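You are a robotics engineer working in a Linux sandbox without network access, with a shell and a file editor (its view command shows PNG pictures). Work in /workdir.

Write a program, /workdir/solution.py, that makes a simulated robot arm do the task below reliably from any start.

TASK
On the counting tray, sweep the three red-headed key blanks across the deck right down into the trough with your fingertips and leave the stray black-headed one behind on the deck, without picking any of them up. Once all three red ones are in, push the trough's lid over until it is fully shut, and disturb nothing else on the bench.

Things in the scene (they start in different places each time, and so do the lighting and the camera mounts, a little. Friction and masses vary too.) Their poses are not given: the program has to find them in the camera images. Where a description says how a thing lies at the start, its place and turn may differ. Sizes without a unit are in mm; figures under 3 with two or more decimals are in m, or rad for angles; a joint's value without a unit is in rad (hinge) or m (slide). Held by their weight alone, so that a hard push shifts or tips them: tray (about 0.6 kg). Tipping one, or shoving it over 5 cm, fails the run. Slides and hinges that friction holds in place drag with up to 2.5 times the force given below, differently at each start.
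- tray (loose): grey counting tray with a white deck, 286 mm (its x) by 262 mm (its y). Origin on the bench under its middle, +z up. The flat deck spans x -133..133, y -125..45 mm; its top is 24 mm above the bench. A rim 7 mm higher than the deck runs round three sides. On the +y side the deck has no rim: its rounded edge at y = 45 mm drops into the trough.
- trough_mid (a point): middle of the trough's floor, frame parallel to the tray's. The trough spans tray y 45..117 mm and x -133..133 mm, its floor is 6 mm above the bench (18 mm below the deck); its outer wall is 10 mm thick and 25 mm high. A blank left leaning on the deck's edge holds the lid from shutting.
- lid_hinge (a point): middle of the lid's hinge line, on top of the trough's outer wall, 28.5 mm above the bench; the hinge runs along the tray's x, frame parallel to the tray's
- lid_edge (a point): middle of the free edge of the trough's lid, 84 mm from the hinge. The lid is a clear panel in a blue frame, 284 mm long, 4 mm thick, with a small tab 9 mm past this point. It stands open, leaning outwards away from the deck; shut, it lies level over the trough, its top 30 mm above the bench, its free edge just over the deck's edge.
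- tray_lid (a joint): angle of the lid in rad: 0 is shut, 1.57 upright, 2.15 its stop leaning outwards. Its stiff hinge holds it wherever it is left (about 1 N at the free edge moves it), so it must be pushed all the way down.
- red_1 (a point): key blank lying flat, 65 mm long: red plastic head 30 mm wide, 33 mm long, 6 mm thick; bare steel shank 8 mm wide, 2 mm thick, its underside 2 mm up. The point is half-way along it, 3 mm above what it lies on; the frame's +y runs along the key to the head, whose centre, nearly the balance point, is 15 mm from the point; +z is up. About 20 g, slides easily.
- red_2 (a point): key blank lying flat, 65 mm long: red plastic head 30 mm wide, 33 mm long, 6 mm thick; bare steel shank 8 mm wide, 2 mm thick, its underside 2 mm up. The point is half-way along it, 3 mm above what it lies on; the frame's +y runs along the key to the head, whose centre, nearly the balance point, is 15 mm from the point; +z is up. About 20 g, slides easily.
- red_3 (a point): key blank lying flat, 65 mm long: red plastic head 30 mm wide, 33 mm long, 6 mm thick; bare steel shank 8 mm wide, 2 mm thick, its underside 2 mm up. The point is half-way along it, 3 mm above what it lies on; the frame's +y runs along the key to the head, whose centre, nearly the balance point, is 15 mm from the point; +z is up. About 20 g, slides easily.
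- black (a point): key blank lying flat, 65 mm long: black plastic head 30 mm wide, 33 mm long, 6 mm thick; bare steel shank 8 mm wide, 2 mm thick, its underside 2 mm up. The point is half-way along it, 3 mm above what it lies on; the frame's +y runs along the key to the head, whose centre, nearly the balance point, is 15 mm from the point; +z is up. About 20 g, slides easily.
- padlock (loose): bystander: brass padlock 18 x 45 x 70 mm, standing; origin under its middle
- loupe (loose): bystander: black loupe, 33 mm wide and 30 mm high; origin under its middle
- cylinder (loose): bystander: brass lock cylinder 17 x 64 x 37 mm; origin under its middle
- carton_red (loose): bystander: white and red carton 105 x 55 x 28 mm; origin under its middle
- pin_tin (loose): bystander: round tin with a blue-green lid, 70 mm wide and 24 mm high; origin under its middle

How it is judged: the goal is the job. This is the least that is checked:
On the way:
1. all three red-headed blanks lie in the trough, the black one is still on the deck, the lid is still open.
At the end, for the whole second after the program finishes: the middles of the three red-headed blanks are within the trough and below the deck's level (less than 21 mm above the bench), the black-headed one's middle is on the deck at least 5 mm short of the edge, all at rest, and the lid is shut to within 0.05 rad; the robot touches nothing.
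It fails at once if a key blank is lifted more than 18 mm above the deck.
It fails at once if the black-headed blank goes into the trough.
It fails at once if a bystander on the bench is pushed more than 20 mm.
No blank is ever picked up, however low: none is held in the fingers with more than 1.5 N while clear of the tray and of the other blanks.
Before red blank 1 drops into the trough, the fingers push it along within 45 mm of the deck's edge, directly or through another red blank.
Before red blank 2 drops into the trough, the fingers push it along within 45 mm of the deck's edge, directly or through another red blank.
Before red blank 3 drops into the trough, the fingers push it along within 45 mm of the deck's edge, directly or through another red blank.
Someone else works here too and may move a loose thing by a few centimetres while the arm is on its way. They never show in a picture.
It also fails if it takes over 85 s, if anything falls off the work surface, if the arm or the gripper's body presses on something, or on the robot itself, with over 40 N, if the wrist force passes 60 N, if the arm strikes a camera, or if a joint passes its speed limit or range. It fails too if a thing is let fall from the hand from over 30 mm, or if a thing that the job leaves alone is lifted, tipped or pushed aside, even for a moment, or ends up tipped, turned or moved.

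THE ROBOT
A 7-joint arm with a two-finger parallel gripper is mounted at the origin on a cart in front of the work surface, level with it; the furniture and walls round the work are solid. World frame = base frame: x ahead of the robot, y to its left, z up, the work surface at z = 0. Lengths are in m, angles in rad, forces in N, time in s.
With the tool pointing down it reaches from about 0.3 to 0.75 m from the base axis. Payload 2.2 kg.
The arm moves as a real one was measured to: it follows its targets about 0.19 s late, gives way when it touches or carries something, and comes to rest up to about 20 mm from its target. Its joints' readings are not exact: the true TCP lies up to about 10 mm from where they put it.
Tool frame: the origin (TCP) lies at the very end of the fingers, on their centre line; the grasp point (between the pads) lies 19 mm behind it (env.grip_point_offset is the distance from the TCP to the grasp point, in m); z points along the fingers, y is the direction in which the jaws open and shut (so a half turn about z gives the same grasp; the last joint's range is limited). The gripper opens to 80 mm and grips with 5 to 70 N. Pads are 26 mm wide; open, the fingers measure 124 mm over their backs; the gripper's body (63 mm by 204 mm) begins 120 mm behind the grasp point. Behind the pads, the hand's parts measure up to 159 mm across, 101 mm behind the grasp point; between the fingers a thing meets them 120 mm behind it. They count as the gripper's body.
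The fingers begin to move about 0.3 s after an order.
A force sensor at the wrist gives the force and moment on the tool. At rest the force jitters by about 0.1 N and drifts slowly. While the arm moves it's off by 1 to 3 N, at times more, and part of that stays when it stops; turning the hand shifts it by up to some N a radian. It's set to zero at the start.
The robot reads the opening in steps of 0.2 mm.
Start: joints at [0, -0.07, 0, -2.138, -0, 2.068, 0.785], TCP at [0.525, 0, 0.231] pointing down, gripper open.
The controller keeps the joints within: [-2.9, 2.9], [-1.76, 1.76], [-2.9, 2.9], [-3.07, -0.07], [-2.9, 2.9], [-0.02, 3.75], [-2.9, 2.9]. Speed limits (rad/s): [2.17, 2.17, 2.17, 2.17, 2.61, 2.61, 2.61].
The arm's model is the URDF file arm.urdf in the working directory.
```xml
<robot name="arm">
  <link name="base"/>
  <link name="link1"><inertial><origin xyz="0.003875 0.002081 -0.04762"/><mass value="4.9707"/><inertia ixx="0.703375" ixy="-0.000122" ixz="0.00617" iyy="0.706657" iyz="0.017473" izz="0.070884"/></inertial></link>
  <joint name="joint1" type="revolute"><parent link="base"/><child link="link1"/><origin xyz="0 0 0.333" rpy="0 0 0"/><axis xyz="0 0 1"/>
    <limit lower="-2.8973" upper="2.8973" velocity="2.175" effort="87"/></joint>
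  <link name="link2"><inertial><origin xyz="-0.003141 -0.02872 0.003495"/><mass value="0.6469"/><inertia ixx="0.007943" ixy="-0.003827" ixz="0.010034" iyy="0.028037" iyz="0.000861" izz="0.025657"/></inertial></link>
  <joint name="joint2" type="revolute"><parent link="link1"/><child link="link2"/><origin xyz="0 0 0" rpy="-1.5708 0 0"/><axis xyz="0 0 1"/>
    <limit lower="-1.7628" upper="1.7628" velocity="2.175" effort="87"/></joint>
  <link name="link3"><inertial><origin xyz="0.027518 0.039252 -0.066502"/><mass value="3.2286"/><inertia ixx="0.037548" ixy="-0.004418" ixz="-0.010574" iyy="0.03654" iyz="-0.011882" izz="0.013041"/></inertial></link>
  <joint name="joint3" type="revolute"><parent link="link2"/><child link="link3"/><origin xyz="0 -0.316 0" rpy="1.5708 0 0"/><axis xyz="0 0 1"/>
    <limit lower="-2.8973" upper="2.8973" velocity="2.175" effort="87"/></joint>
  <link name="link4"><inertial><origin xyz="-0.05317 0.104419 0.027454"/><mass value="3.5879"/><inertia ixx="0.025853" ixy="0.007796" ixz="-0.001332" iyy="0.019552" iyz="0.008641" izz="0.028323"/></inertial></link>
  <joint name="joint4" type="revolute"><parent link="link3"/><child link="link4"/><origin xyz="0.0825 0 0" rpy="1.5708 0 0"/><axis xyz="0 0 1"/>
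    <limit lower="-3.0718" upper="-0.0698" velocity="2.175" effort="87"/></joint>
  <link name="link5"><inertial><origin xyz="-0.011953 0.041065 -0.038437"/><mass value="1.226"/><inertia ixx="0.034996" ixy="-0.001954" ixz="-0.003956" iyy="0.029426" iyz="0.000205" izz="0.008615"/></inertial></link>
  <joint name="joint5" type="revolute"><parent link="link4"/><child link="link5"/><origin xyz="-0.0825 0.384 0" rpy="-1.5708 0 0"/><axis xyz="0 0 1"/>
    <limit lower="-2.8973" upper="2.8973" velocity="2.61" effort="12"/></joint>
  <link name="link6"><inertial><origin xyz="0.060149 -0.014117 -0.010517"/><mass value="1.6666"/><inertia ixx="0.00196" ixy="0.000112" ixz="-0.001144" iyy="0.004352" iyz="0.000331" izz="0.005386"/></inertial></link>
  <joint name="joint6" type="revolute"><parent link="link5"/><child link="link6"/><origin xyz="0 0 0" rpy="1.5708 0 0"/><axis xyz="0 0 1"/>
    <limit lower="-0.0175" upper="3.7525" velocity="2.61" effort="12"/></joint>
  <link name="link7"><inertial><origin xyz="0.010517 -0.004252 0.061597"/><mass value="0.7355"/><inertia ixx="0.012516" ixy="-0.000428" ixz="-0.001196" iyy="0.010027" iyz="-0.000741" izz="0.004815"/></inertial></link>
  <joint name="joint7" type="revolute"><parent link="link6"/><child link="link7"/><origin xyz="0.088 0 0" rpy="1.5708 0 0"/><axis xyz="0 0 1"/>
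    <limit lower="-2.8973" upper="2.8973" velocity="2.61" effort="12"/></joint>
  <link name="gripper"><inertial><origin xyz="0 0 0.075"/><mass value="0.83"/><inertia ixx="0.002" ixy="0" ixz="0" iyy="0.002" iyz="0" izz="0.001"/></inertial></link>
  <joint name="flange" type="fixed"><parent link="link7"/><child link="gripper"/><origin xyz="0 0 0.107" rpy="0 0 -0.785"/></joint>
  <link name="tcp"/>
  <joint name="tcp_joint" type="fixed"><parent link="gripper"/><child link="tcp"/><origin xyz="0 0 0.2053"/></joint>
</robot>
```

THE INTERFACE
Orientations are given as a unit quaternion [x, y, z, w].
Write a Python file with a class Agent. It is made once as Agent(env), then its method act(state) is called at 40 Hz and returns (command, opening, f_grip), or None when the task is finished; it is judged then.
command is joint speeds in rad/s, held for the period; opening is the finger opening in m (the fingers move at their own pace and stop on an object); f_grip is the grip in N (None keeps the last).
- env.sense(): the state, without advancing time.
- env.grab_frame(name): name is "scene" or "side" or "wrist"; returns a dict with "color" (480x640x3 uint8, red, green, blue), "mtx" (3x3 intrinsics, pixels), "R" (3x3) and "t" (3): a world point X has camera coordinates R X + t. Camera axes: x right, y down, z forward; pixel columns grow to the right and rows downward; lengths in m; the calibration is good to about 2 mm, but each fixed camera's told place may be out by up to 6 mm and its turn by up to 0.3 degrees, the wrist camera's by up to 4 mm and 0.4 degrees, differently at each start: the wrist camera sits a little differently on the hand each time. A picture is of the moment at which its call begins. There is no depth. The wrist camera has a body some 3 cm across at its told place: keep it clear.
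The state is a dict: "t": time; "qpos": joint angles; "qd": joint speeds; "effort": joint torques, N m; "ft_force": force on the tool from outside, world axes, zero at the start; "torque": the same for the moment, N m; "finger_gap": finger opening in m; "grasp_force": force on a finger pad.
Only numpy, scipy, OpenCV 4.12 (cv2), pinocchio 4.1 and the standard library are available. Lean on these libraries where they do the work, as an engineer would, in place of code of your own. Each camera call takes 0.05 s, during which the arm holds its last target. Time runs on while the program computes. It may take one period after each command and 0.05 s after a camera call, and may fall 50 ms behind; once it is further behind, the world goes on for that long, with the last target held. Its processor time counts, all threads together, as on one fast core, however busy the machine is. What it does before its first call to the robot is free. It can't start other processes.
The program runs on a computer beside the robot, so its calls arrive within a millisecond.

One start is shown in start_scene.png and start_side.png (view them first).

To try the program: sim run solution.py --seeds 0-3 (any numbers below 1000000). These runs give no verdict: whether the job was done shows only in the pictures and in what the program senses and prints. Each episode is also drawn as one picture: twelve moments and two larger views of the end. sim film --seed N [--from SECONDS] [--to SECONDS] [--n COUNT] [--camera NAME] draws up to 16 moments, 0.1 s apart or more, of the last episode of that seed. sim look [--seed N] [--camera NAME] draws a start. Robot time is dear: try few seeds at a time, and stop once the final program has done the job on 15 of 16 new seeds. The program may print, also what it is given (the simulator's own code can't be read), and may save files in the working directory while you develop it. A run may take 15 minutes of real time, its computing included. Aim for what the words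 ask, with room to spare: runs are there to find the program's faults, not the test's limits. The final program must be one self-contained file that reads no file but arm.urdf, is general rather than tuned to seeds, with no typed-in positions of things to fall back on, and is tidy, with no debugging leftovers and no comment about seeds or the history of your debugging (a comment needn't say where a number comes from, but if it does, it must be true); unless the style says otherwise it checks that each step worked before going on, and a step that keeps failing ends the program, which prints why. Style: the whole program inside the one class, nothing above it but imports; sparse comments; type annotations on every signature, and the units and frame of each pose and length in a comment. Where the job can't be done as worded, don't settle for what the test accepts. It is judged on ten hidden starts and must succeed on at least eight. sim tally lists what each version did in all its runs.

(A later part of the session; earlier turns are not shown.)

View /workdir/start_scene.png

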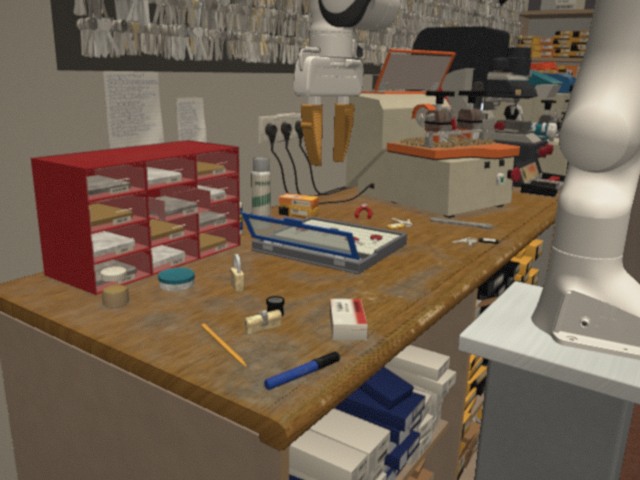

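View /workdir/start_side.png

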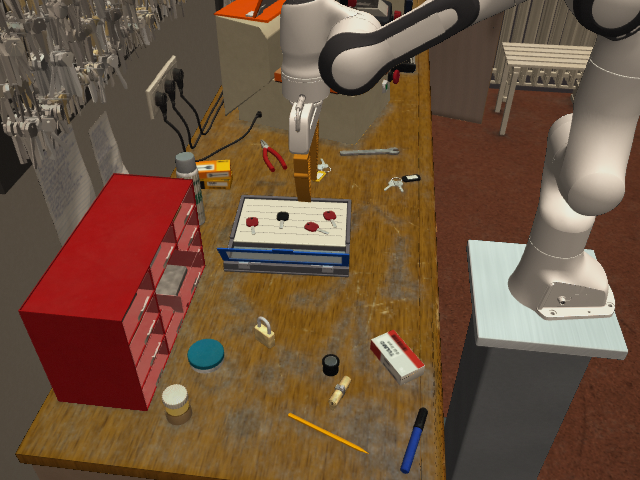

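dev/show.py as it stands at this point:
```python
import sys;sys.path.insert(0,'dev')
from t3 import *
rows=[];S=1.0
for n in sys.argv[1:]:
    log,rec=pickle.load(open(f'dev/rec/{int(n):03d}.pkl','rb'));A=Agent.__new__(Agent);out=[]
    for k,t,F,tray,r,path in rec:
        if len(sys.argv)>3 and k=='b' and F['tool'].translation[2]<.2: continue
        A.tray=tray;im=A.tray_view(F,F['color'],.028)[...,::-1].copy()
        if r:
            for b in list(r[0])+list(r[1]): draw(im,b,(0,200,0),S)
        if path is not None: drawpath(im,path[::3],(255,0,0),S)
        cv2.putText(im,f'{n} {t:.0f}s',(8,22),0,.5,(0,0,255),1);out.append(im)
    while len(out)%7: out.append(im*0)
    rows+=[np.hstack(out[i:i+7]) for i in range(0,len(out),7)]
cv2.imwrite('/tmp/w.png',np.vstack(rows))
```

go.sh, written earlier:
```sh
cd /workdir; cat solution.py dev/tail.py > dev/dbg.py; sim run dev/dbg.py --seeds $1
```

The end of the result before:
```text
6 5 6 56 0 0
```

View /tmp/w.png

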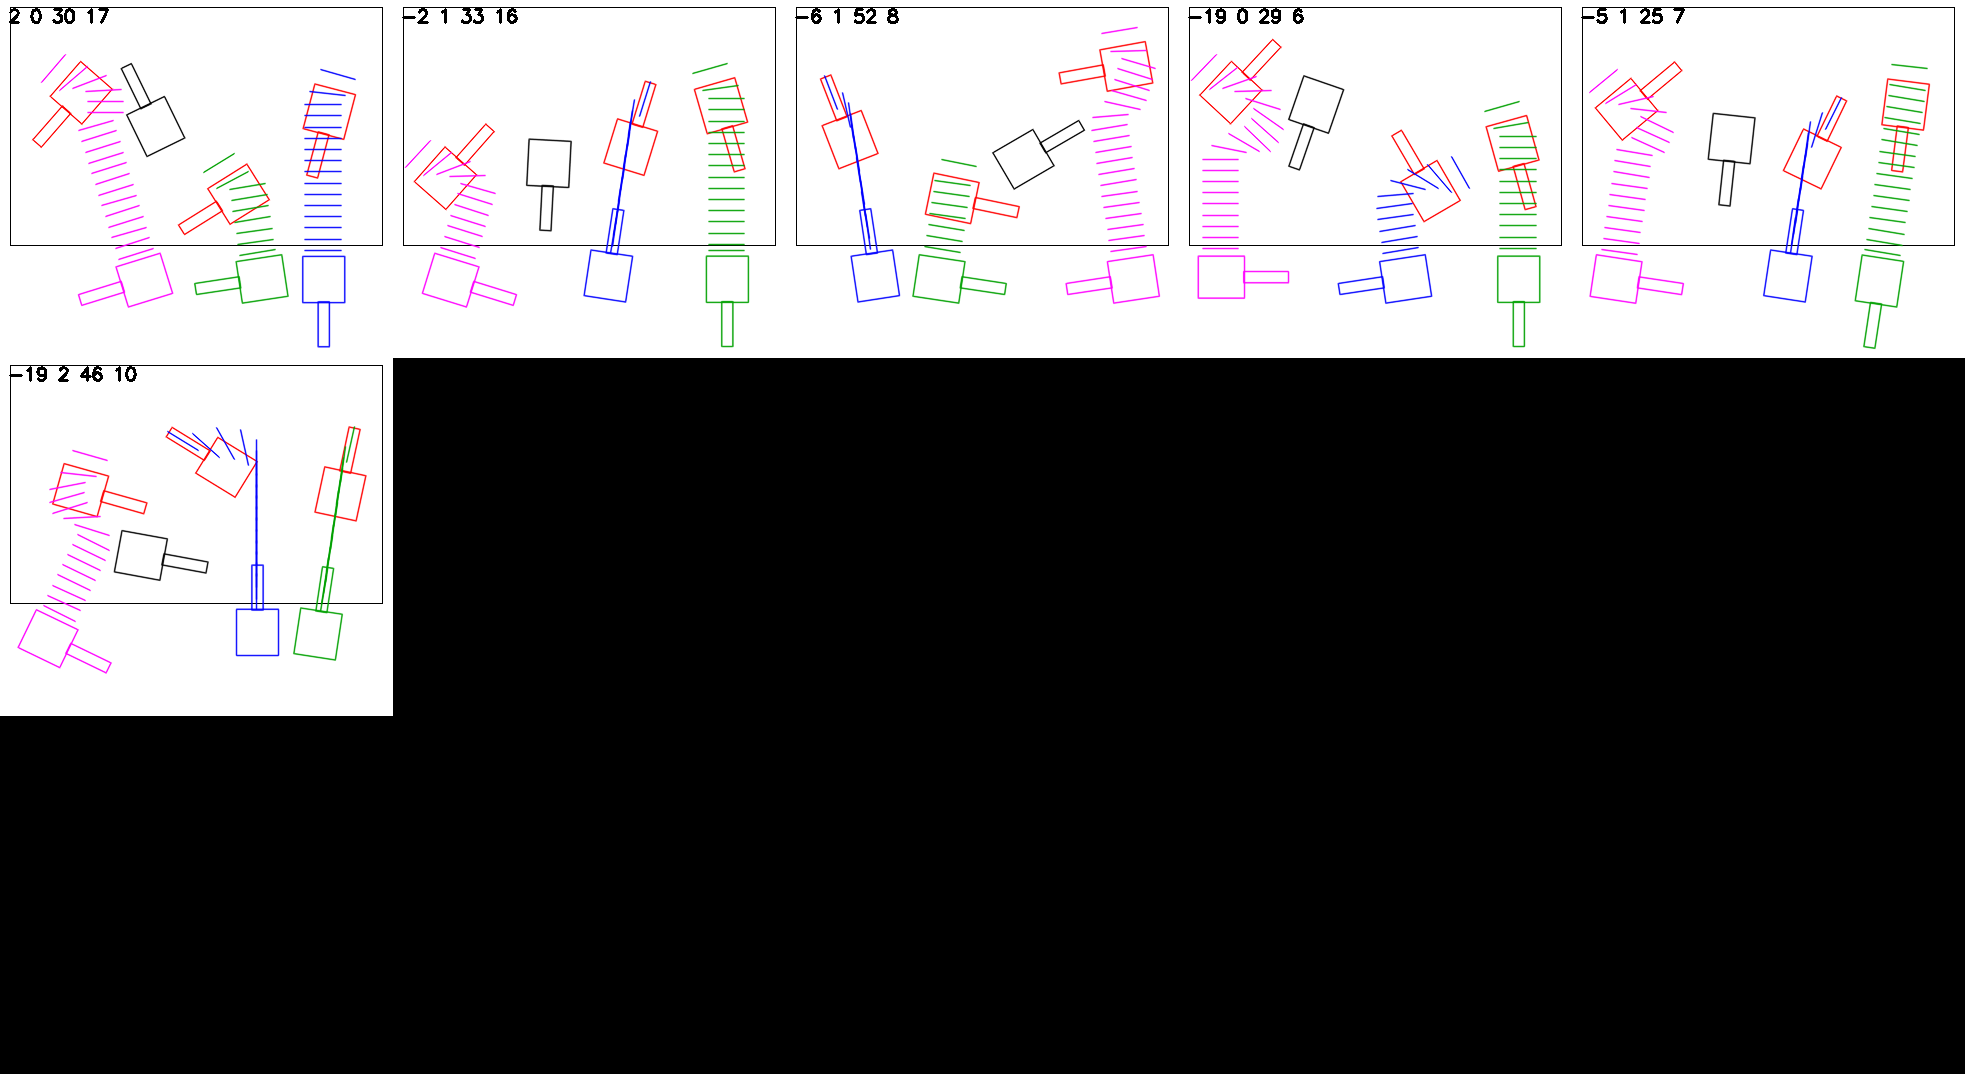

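```bash
cd /workdir; grep -c FORK solution.py; bash dev/go.sh 9,11,19,24 | tee /tmp/o; python3 dev/show.py $(grep -oP 'rec \K\d+' /tmp/o)
```

View /tmp/w.png

```text
3
seed 9: ran (61.03 s, 1.55 s of it while the program computed)
  peaks (forces smoothed over 0.04 s; joint_speed as a share of its limit): {'wrist_N': 9.12, 'joint_speed': 0.56}
  printed:
    1.5 stroke gap 0.0 [-27.5 -44.   49.5] head [-40.5  -8.6] tray [ 524.4 -204.5    1.2  174.3] tilt [2.2 0.5] black [-89.8 -54.5 100.9]
      close: dtray [ 2.  -1.1  1.5 11.6]
      felt 26.4 vis 26.7
      follow err [-0.8 -1.1 -1.2] [0.4 1.8 1.3] F [-0.8 -1.4 -1.8] [1.9 1.9 0.9]
    12.6 stroke gap 0.018 [ 92.5   9.4 -70.8] head [109.2  98.6] tray [ 524.4 -208.1    3.7  173.7] tilt [1.4 0.3] black [-89.1 -54.2 100.5]
      close: dtray [-0.7 -1.7  0.2  7.8]
      felt 26.7 vis 27.9
      follow err [-0.3 -1.5 -1.2] [0.9 0.4 0.1] F [-0.6 -1.5 -1.5] [1.7 1.3 0.1]
    23.2 stroke gap 0.0 [ 77.8  64.  -82.2] head [0. 0.] tray [ 524.  -208.4    3.2  174.2] tilt [1.4 0.4] black [-89.3 -54.  100.5]
      close: dtray [ 3.3 -0.2  2.   9.7]
      felt 26.8 vis 29.2
      follow err [-0.5 -0.7 -1.2] [ 0.3  1.3 -0. ] F [-0.  -0.9 -1.8] [1.3 0.7 0.1]
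    32.0 stroke gap 0.0 [ 76.1  89.9 -79.5] head [0. 0.] tray [ 524.7 -207.7    3.1  172.9] tilt [1.5 0.3] black [-89.5 -54.2 100.5]
      close: dtray [3.6 0.5 0.2 9.1]
      felt 26.7 vis 27.3
      follow err [-0.6 -0.6 -1.2] [ 0.4  1.3 -0.2] F [-0.2 -1.  -1.3] [1.  0.4 0.3]
    39.5 stroke gap 0.0 [ 47.1 -49.  -50.4] head [-50.4   8.6] tray [ 525.6 -206.8    3.   172.1] tilt [1.7 0.1] black [-89.4 -54.3 100.2]
      close: dtray [ 0.7 -1.5  0.1 12. ]
      felt 26.8 vis 27.1
      follow err [-1.1 -0.9 -1.2] [0.9 1.6 1.1] F [-0.2 -1.5 -2.1] [2.9 3.5 0.6]
    51.7 lid tray [ 524.9 -206.2    2.7  173.3]
      close: dtray [7.7 0.3 0.8 6.1]
      follow err [-1.9 -1.3 -2.7] [1.6 3.2 3.8] F [-1.7 -0.1  0. ] [1.3 4.8 6.2]
      felt 31.2 vis 27.5
    Done: three red blanks in the trough, the black one on the deck, the lid shut.
    rec 9717
seed 11: ran (65.25 s, 1.43 s of it while the program computed)
  peaks (forces smoothed over 0.04 s; joint_speed as a share of its limit): {'wrist_N': 9.97, 'joint_speed': 0.63}
  printed:
    1.5 stroke gap 0.0 [-27.1 -16.2  15.5] head [15.5  8.6] tray [ 576.9 -142.9   -0.4 -275.6] tilt [2.6 0.3] black [ 96.8 -20.8  91.9]
      close: dtray [ 3.4 -1.4  1.4 10. ]
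      felt 26.4 vis 25.0
      follow err [-1.  -0.4 -1.2] [0.5 0.7 0.1] F [-0.9 -1.1 -2. ] [1.8 0.8 0.1]
    11.5 stroke gap 0.0 [-81.6 -42.1 110. ] head [20.   8.6] tray [ 578.3 -144.8    1.2 -276.6] tilt [2.2 0. ] black [ 96.7 -20.6  92.3]
      close: dtray [ 1.2  2.4 -0.7 12.5]
      felt 26.1 vis 24.5
      follow err [-1.1 -0.5 -1.2] [0.4 1.1 0.1] F [-1.5 -1.  -2. ] [1.3 1.4 0.7]
    21.5 stroke gap 0.018 [ 33.1 -49.5 -64.5] head [115.6  81.4] tray [ 579.4 -143.1    0.1 -277.3] tilt [ 2.5 -0.2] black [ 96.6 -20.6  92.1]
      close: dtray [-3.5 -4.7  0.7 11.1]
      felt 26.9 vis 24.8
      follow err [-0.7 -0.9 -1.2] [0.3 1.1 0.9] F [-1.  -2.9 -2.1] [1.4 0.  0.1]
    33.3 stroke gap 0.0 [ 34.   67.4 -95.9] head [0. 0.] tray [ 580.4 -141.4    0.  -278. ] tilt [ 2.9 -0.4] black [ 96.6 -20.9  92.3]
      close: dtray [-0.9 -3.4  2.4  8.5]
      felt 27.0 vis 26.5
      follow err [-0.8 -1.6 -1.3] [0.4 1.  1.3] F [-0.2 -1.5 -1.8] [1.2 0.5 0.4]
    41.1 stroke gap 0.0 [ 34.3  89.  -97.1] head [0. 0.] tray [ 580.  -142.1    0.  -277.4] tilt [ 2.7 -0.3] black [ 96.6 -20.9  92.3]
      close: dtray [-0.6 -2.1 -1.  11.5]
      felt 27.0 vis 23.1
      follow err [-0.6 -1.4 -1.2] [0.5 1.2 0.4] F [-0.2 -1.  -1. ] [1.4 0.9 1.3]
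    48.5 stroke gap 0.0 [ 34.1  92.5 -97.2] head [0. 0.] tray [ 581.7 -142.7    0.1 -279.4] tilt [ 2.6 -0.6] black [ 96.5 -20.5  92.4]
      close: dtray [-0.5 -1.9 -1.2 12.6]
      felt 27.0 vis 22.9
      follow err [-0.6 -1.4 -1.2] [0.5 1.3 0.2] F [-0.2 -1.6 -1.5] [0.6 0.9 0.1]
    55.9 lid tray [ 580.6 -142.9    0.1 -279. ]
      close: dtray [ 3.9 -3.6 -0.2  6.6]
      follow err [-0.7 -0.5 -1.9] [1.2 2.4 1. ] F [-1.3 -1.   0. ] [1.  1.6 3.2]
      felt 31.8 vis 23.9
    Done: three red blanks in the trough, the black one on the deck, the lid shut.
    rec 2170
seed 19: ran (66.71 s, 1.61 s of it while the program computed)
  peaks (forces smoothed over 0.04 s; joint_speed as a share of its limit): {'wrist_N': 9.86, 'joint_speed': 0.6}
  printed:
    1.5 stroke gap 0.0 [  7.8 -64.3  42.7] head [-47.3  -8.6] tray [ 548.3 -135.7    0.7 -261.9] tilt [1.9 0.5] black [ -35.6    9.2 -158.8]
      close: dtray [ 1.   0.6  0.7 10.8]
      felt 26.3 vis 25.4
      follow err [-1.6 -0.5 -1.2] [0.4 1.1 0.7] F [-1.4 -0.6 -2.1] [1.  1.4 0.4]
    13.1 stroke gap 0.018 [ 90.7  -6.6 -86.9] head [93.1 90. ] tray [ 547.1 -137.     1.8 -261.2] tilt [1.5 0.7] black [ -35.3    9.3 -158.8]
      close: dtray [-0.1  0.5  0.5  6.4]
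      felt 26.7 vis 26.3
      follow err [-0.7 -1.8 -1.3] [0.6 0.4 1. ] F [-0.3 -1.2 -2.1] [1.5 0.6 0. ]
    23.5 stroke gap 0.0 [ 85.7  67.4 -92.1] head [0. 0.] tray [ 547.3 -136.8    1.9 -261. ] tilt [1.6 0.6] black [ -35.3    9.2 -158.8]
      close: dtray [ 1.9 -0.8  3.2  9.5]
      felt 26.9 vis 29.1
      follow err [-0.7 -0.9 -1.3] [0.4 1.3 1. ] F [-0.1 -1.5 -1.8] [1.6 0.1 0.4]
    31.5 stroke gap 0.0 [ 85.4  90.3 -93.5] head [0. 0.] tray [ 548.5 -136.8    1.5 -262.3] tilt [1.6 0.4] black [ -35.5    9.2 -158.8]
      close: dtray [ 2.1  0.7 -0.3  7.1]
      felt 26.8 vis 25.2
      follow err [-0.6 -0.8 -1.2] [0.4 1.2 0.3] F [-0.3 -1.2 -1.8] [1.2 0.7 0.3]
    39.1 stroke gap 0.0 [ 85.2  93.4 -95.6] head [0. 0.] tray [ 547.8 -136.5    1.4 -262.1] tilt [1.7 0.6] black [ -35.5    9.3 -158.7]
      close: dtray [ 3.   0.4 -0.5  7.1]
      felt 26.8 vis 24.9
      follow err [-0.5 -1.  -1.2] [ 0.4  1.3 -0. ] F [-0.6 -1.4 -1.3] [0.9 0.5 0.5]
    46.5 stroke gap 0.0 [-94.9 -57.3  90.2] head [0.2 0. ] tray [ 547.9 -136.4    1.5 -261.7] tilt [1.7 0.5] black [ -35.4    9.3 -158.8]
      close: dtray [ 1.8  4.4 -0.2 11.6]
      felt 25.7 vis 25.3
      follow err [-0.7 -0.9 -1.1] [0.4 1.  0.7] F [-1.2 -1.2 -1.6] [1.2 1.1 0.6]
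    57.4 lid tray [ 549.9 -134.2    0.5 -263.1]
      close: dtray [ 3.7 -2.   1.   6.9]
      follow err [-0.6 -0.9 -2.2] [1.3 3.2 2.6] F [-1.4  0.   0. ] [0.5 3.5 5.4]
      felt 31.3 vis 25.5
    Done: three red blanks in the trough, the black one on the deck, the lid shut.
    rec 5834
seed 24: ran (58.07 s, 1.27 s of it while the program computed)
  peaks (forces smoothed over 0.04 s; joint_speed as a share of its limit): {'wrist_N': 10.18, 'joint_speed': 0.69}
  printed:
    2.2 stroke gap 0.0 [ 93.9 -22.9  95.3] head [5.3 0. ] tray [ 494.2 -160.9    2.8   14.2] tilt [0.9 0.5] black [  3.  -73.   -2.6]
      close: dtray [ 1.6  1.1 -0.6  8.7]
      felt 26.7 vis 26.3
      follow err [-0.8 -0.6 -1.3] [0.4 1.  0. ] F [-0.1 -0.9 -1.7] [1.5 1.2 0.3]
    12.3 stroke gap 0.0 [ -5.7  -7.8 132.8] head [42.8  8.6] tray [ 494.1 -162.8    3.8   14.5] tilt [0.5 0.5] black [  3.2 -72.8  -2.6]
      close: dtray [ 1.   6.  -2.3  8.2]
      felt 26.2 vis 25.5
      follow err [-1.  -0.3 -1.2] [0.6 1.  0. ] F [-1.3 -1.  -1.9] [0.8 2.6 0.4]
    21.8 stroke gap 0.018 [ -59.4  -57.5 -112.9] head [67.1 98.6] tray [ 493.1 -162.9    3.6   15.6] tilt [0.5 0.7] black [  3.1 -72.7  -2.8]
      close: dtray [ 0.1  9.   0.  10.8]
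      felt 25.8 vis 27.6
      follow err [-0.4 -0.8 -1. ] [0.4 1.1 0.7] F [-0.8 -1.8 -1.4] [2.2 0.8 1. ]
    33.3 stroke gap 0.0 [-70.7  71.2 -92. ] head [0. 0.] tray [ 494.  -159.3    2.2   14.5] tilt [1.2 0.6] black [  2.9 -73.   -2.7]
      close: dtray [ 5.   5.5 -0.4 10.9]
      felt 25.5 vis 25.7
      follow err [-1.  -0.9 -1.1] [0.4 0.3 0. ] F [-1.1 -0.9 -1. ] [0.5 0.5 0.6]
    41.2 stroke gap 0.0 [-68.5  91.1 -88.4] head [0. 0.] tray [ 493.9 -161.8    3.8   14.8] tilt [0.7 0.6] black [  3.2 -72.8  -2.5]
      close: dtray [ 5.6  8.1 -1.9 10.7]
      felt 25.5 vis 25.9
      follow err [-0.9 -0.8 -1.1] [0.3 0.4 0. ] F [-0.5 -1.4 -0.8] [1.3 0.2 0.3]
    48.7 lid tray [ 494.8 -161.     3.2   13.8]
      close: dtray [ 8.9  4.  -2.5  4.6]
      follow err [-1.  -0.8 -1.9] [1.3 3.8 2.5] F [-1.6 -0.8  0. ] [1.2 3.5 5.1]
      felt 31.0 vis 24.8
    Done: three red blanks in the trough, the black one on the deck, the lid shut.
    rec 7996
seed 9 drawn, picture: /workdir/pics/film_22_9.png
seed 11 drawn, picture: /workdir/pics/film_22_11.png
seed 19 drawn, picture: /workdir/pics/film_22_19.png
seed 24 drawn, picture: /workdir/pics/film_22_24.png
4 run
```

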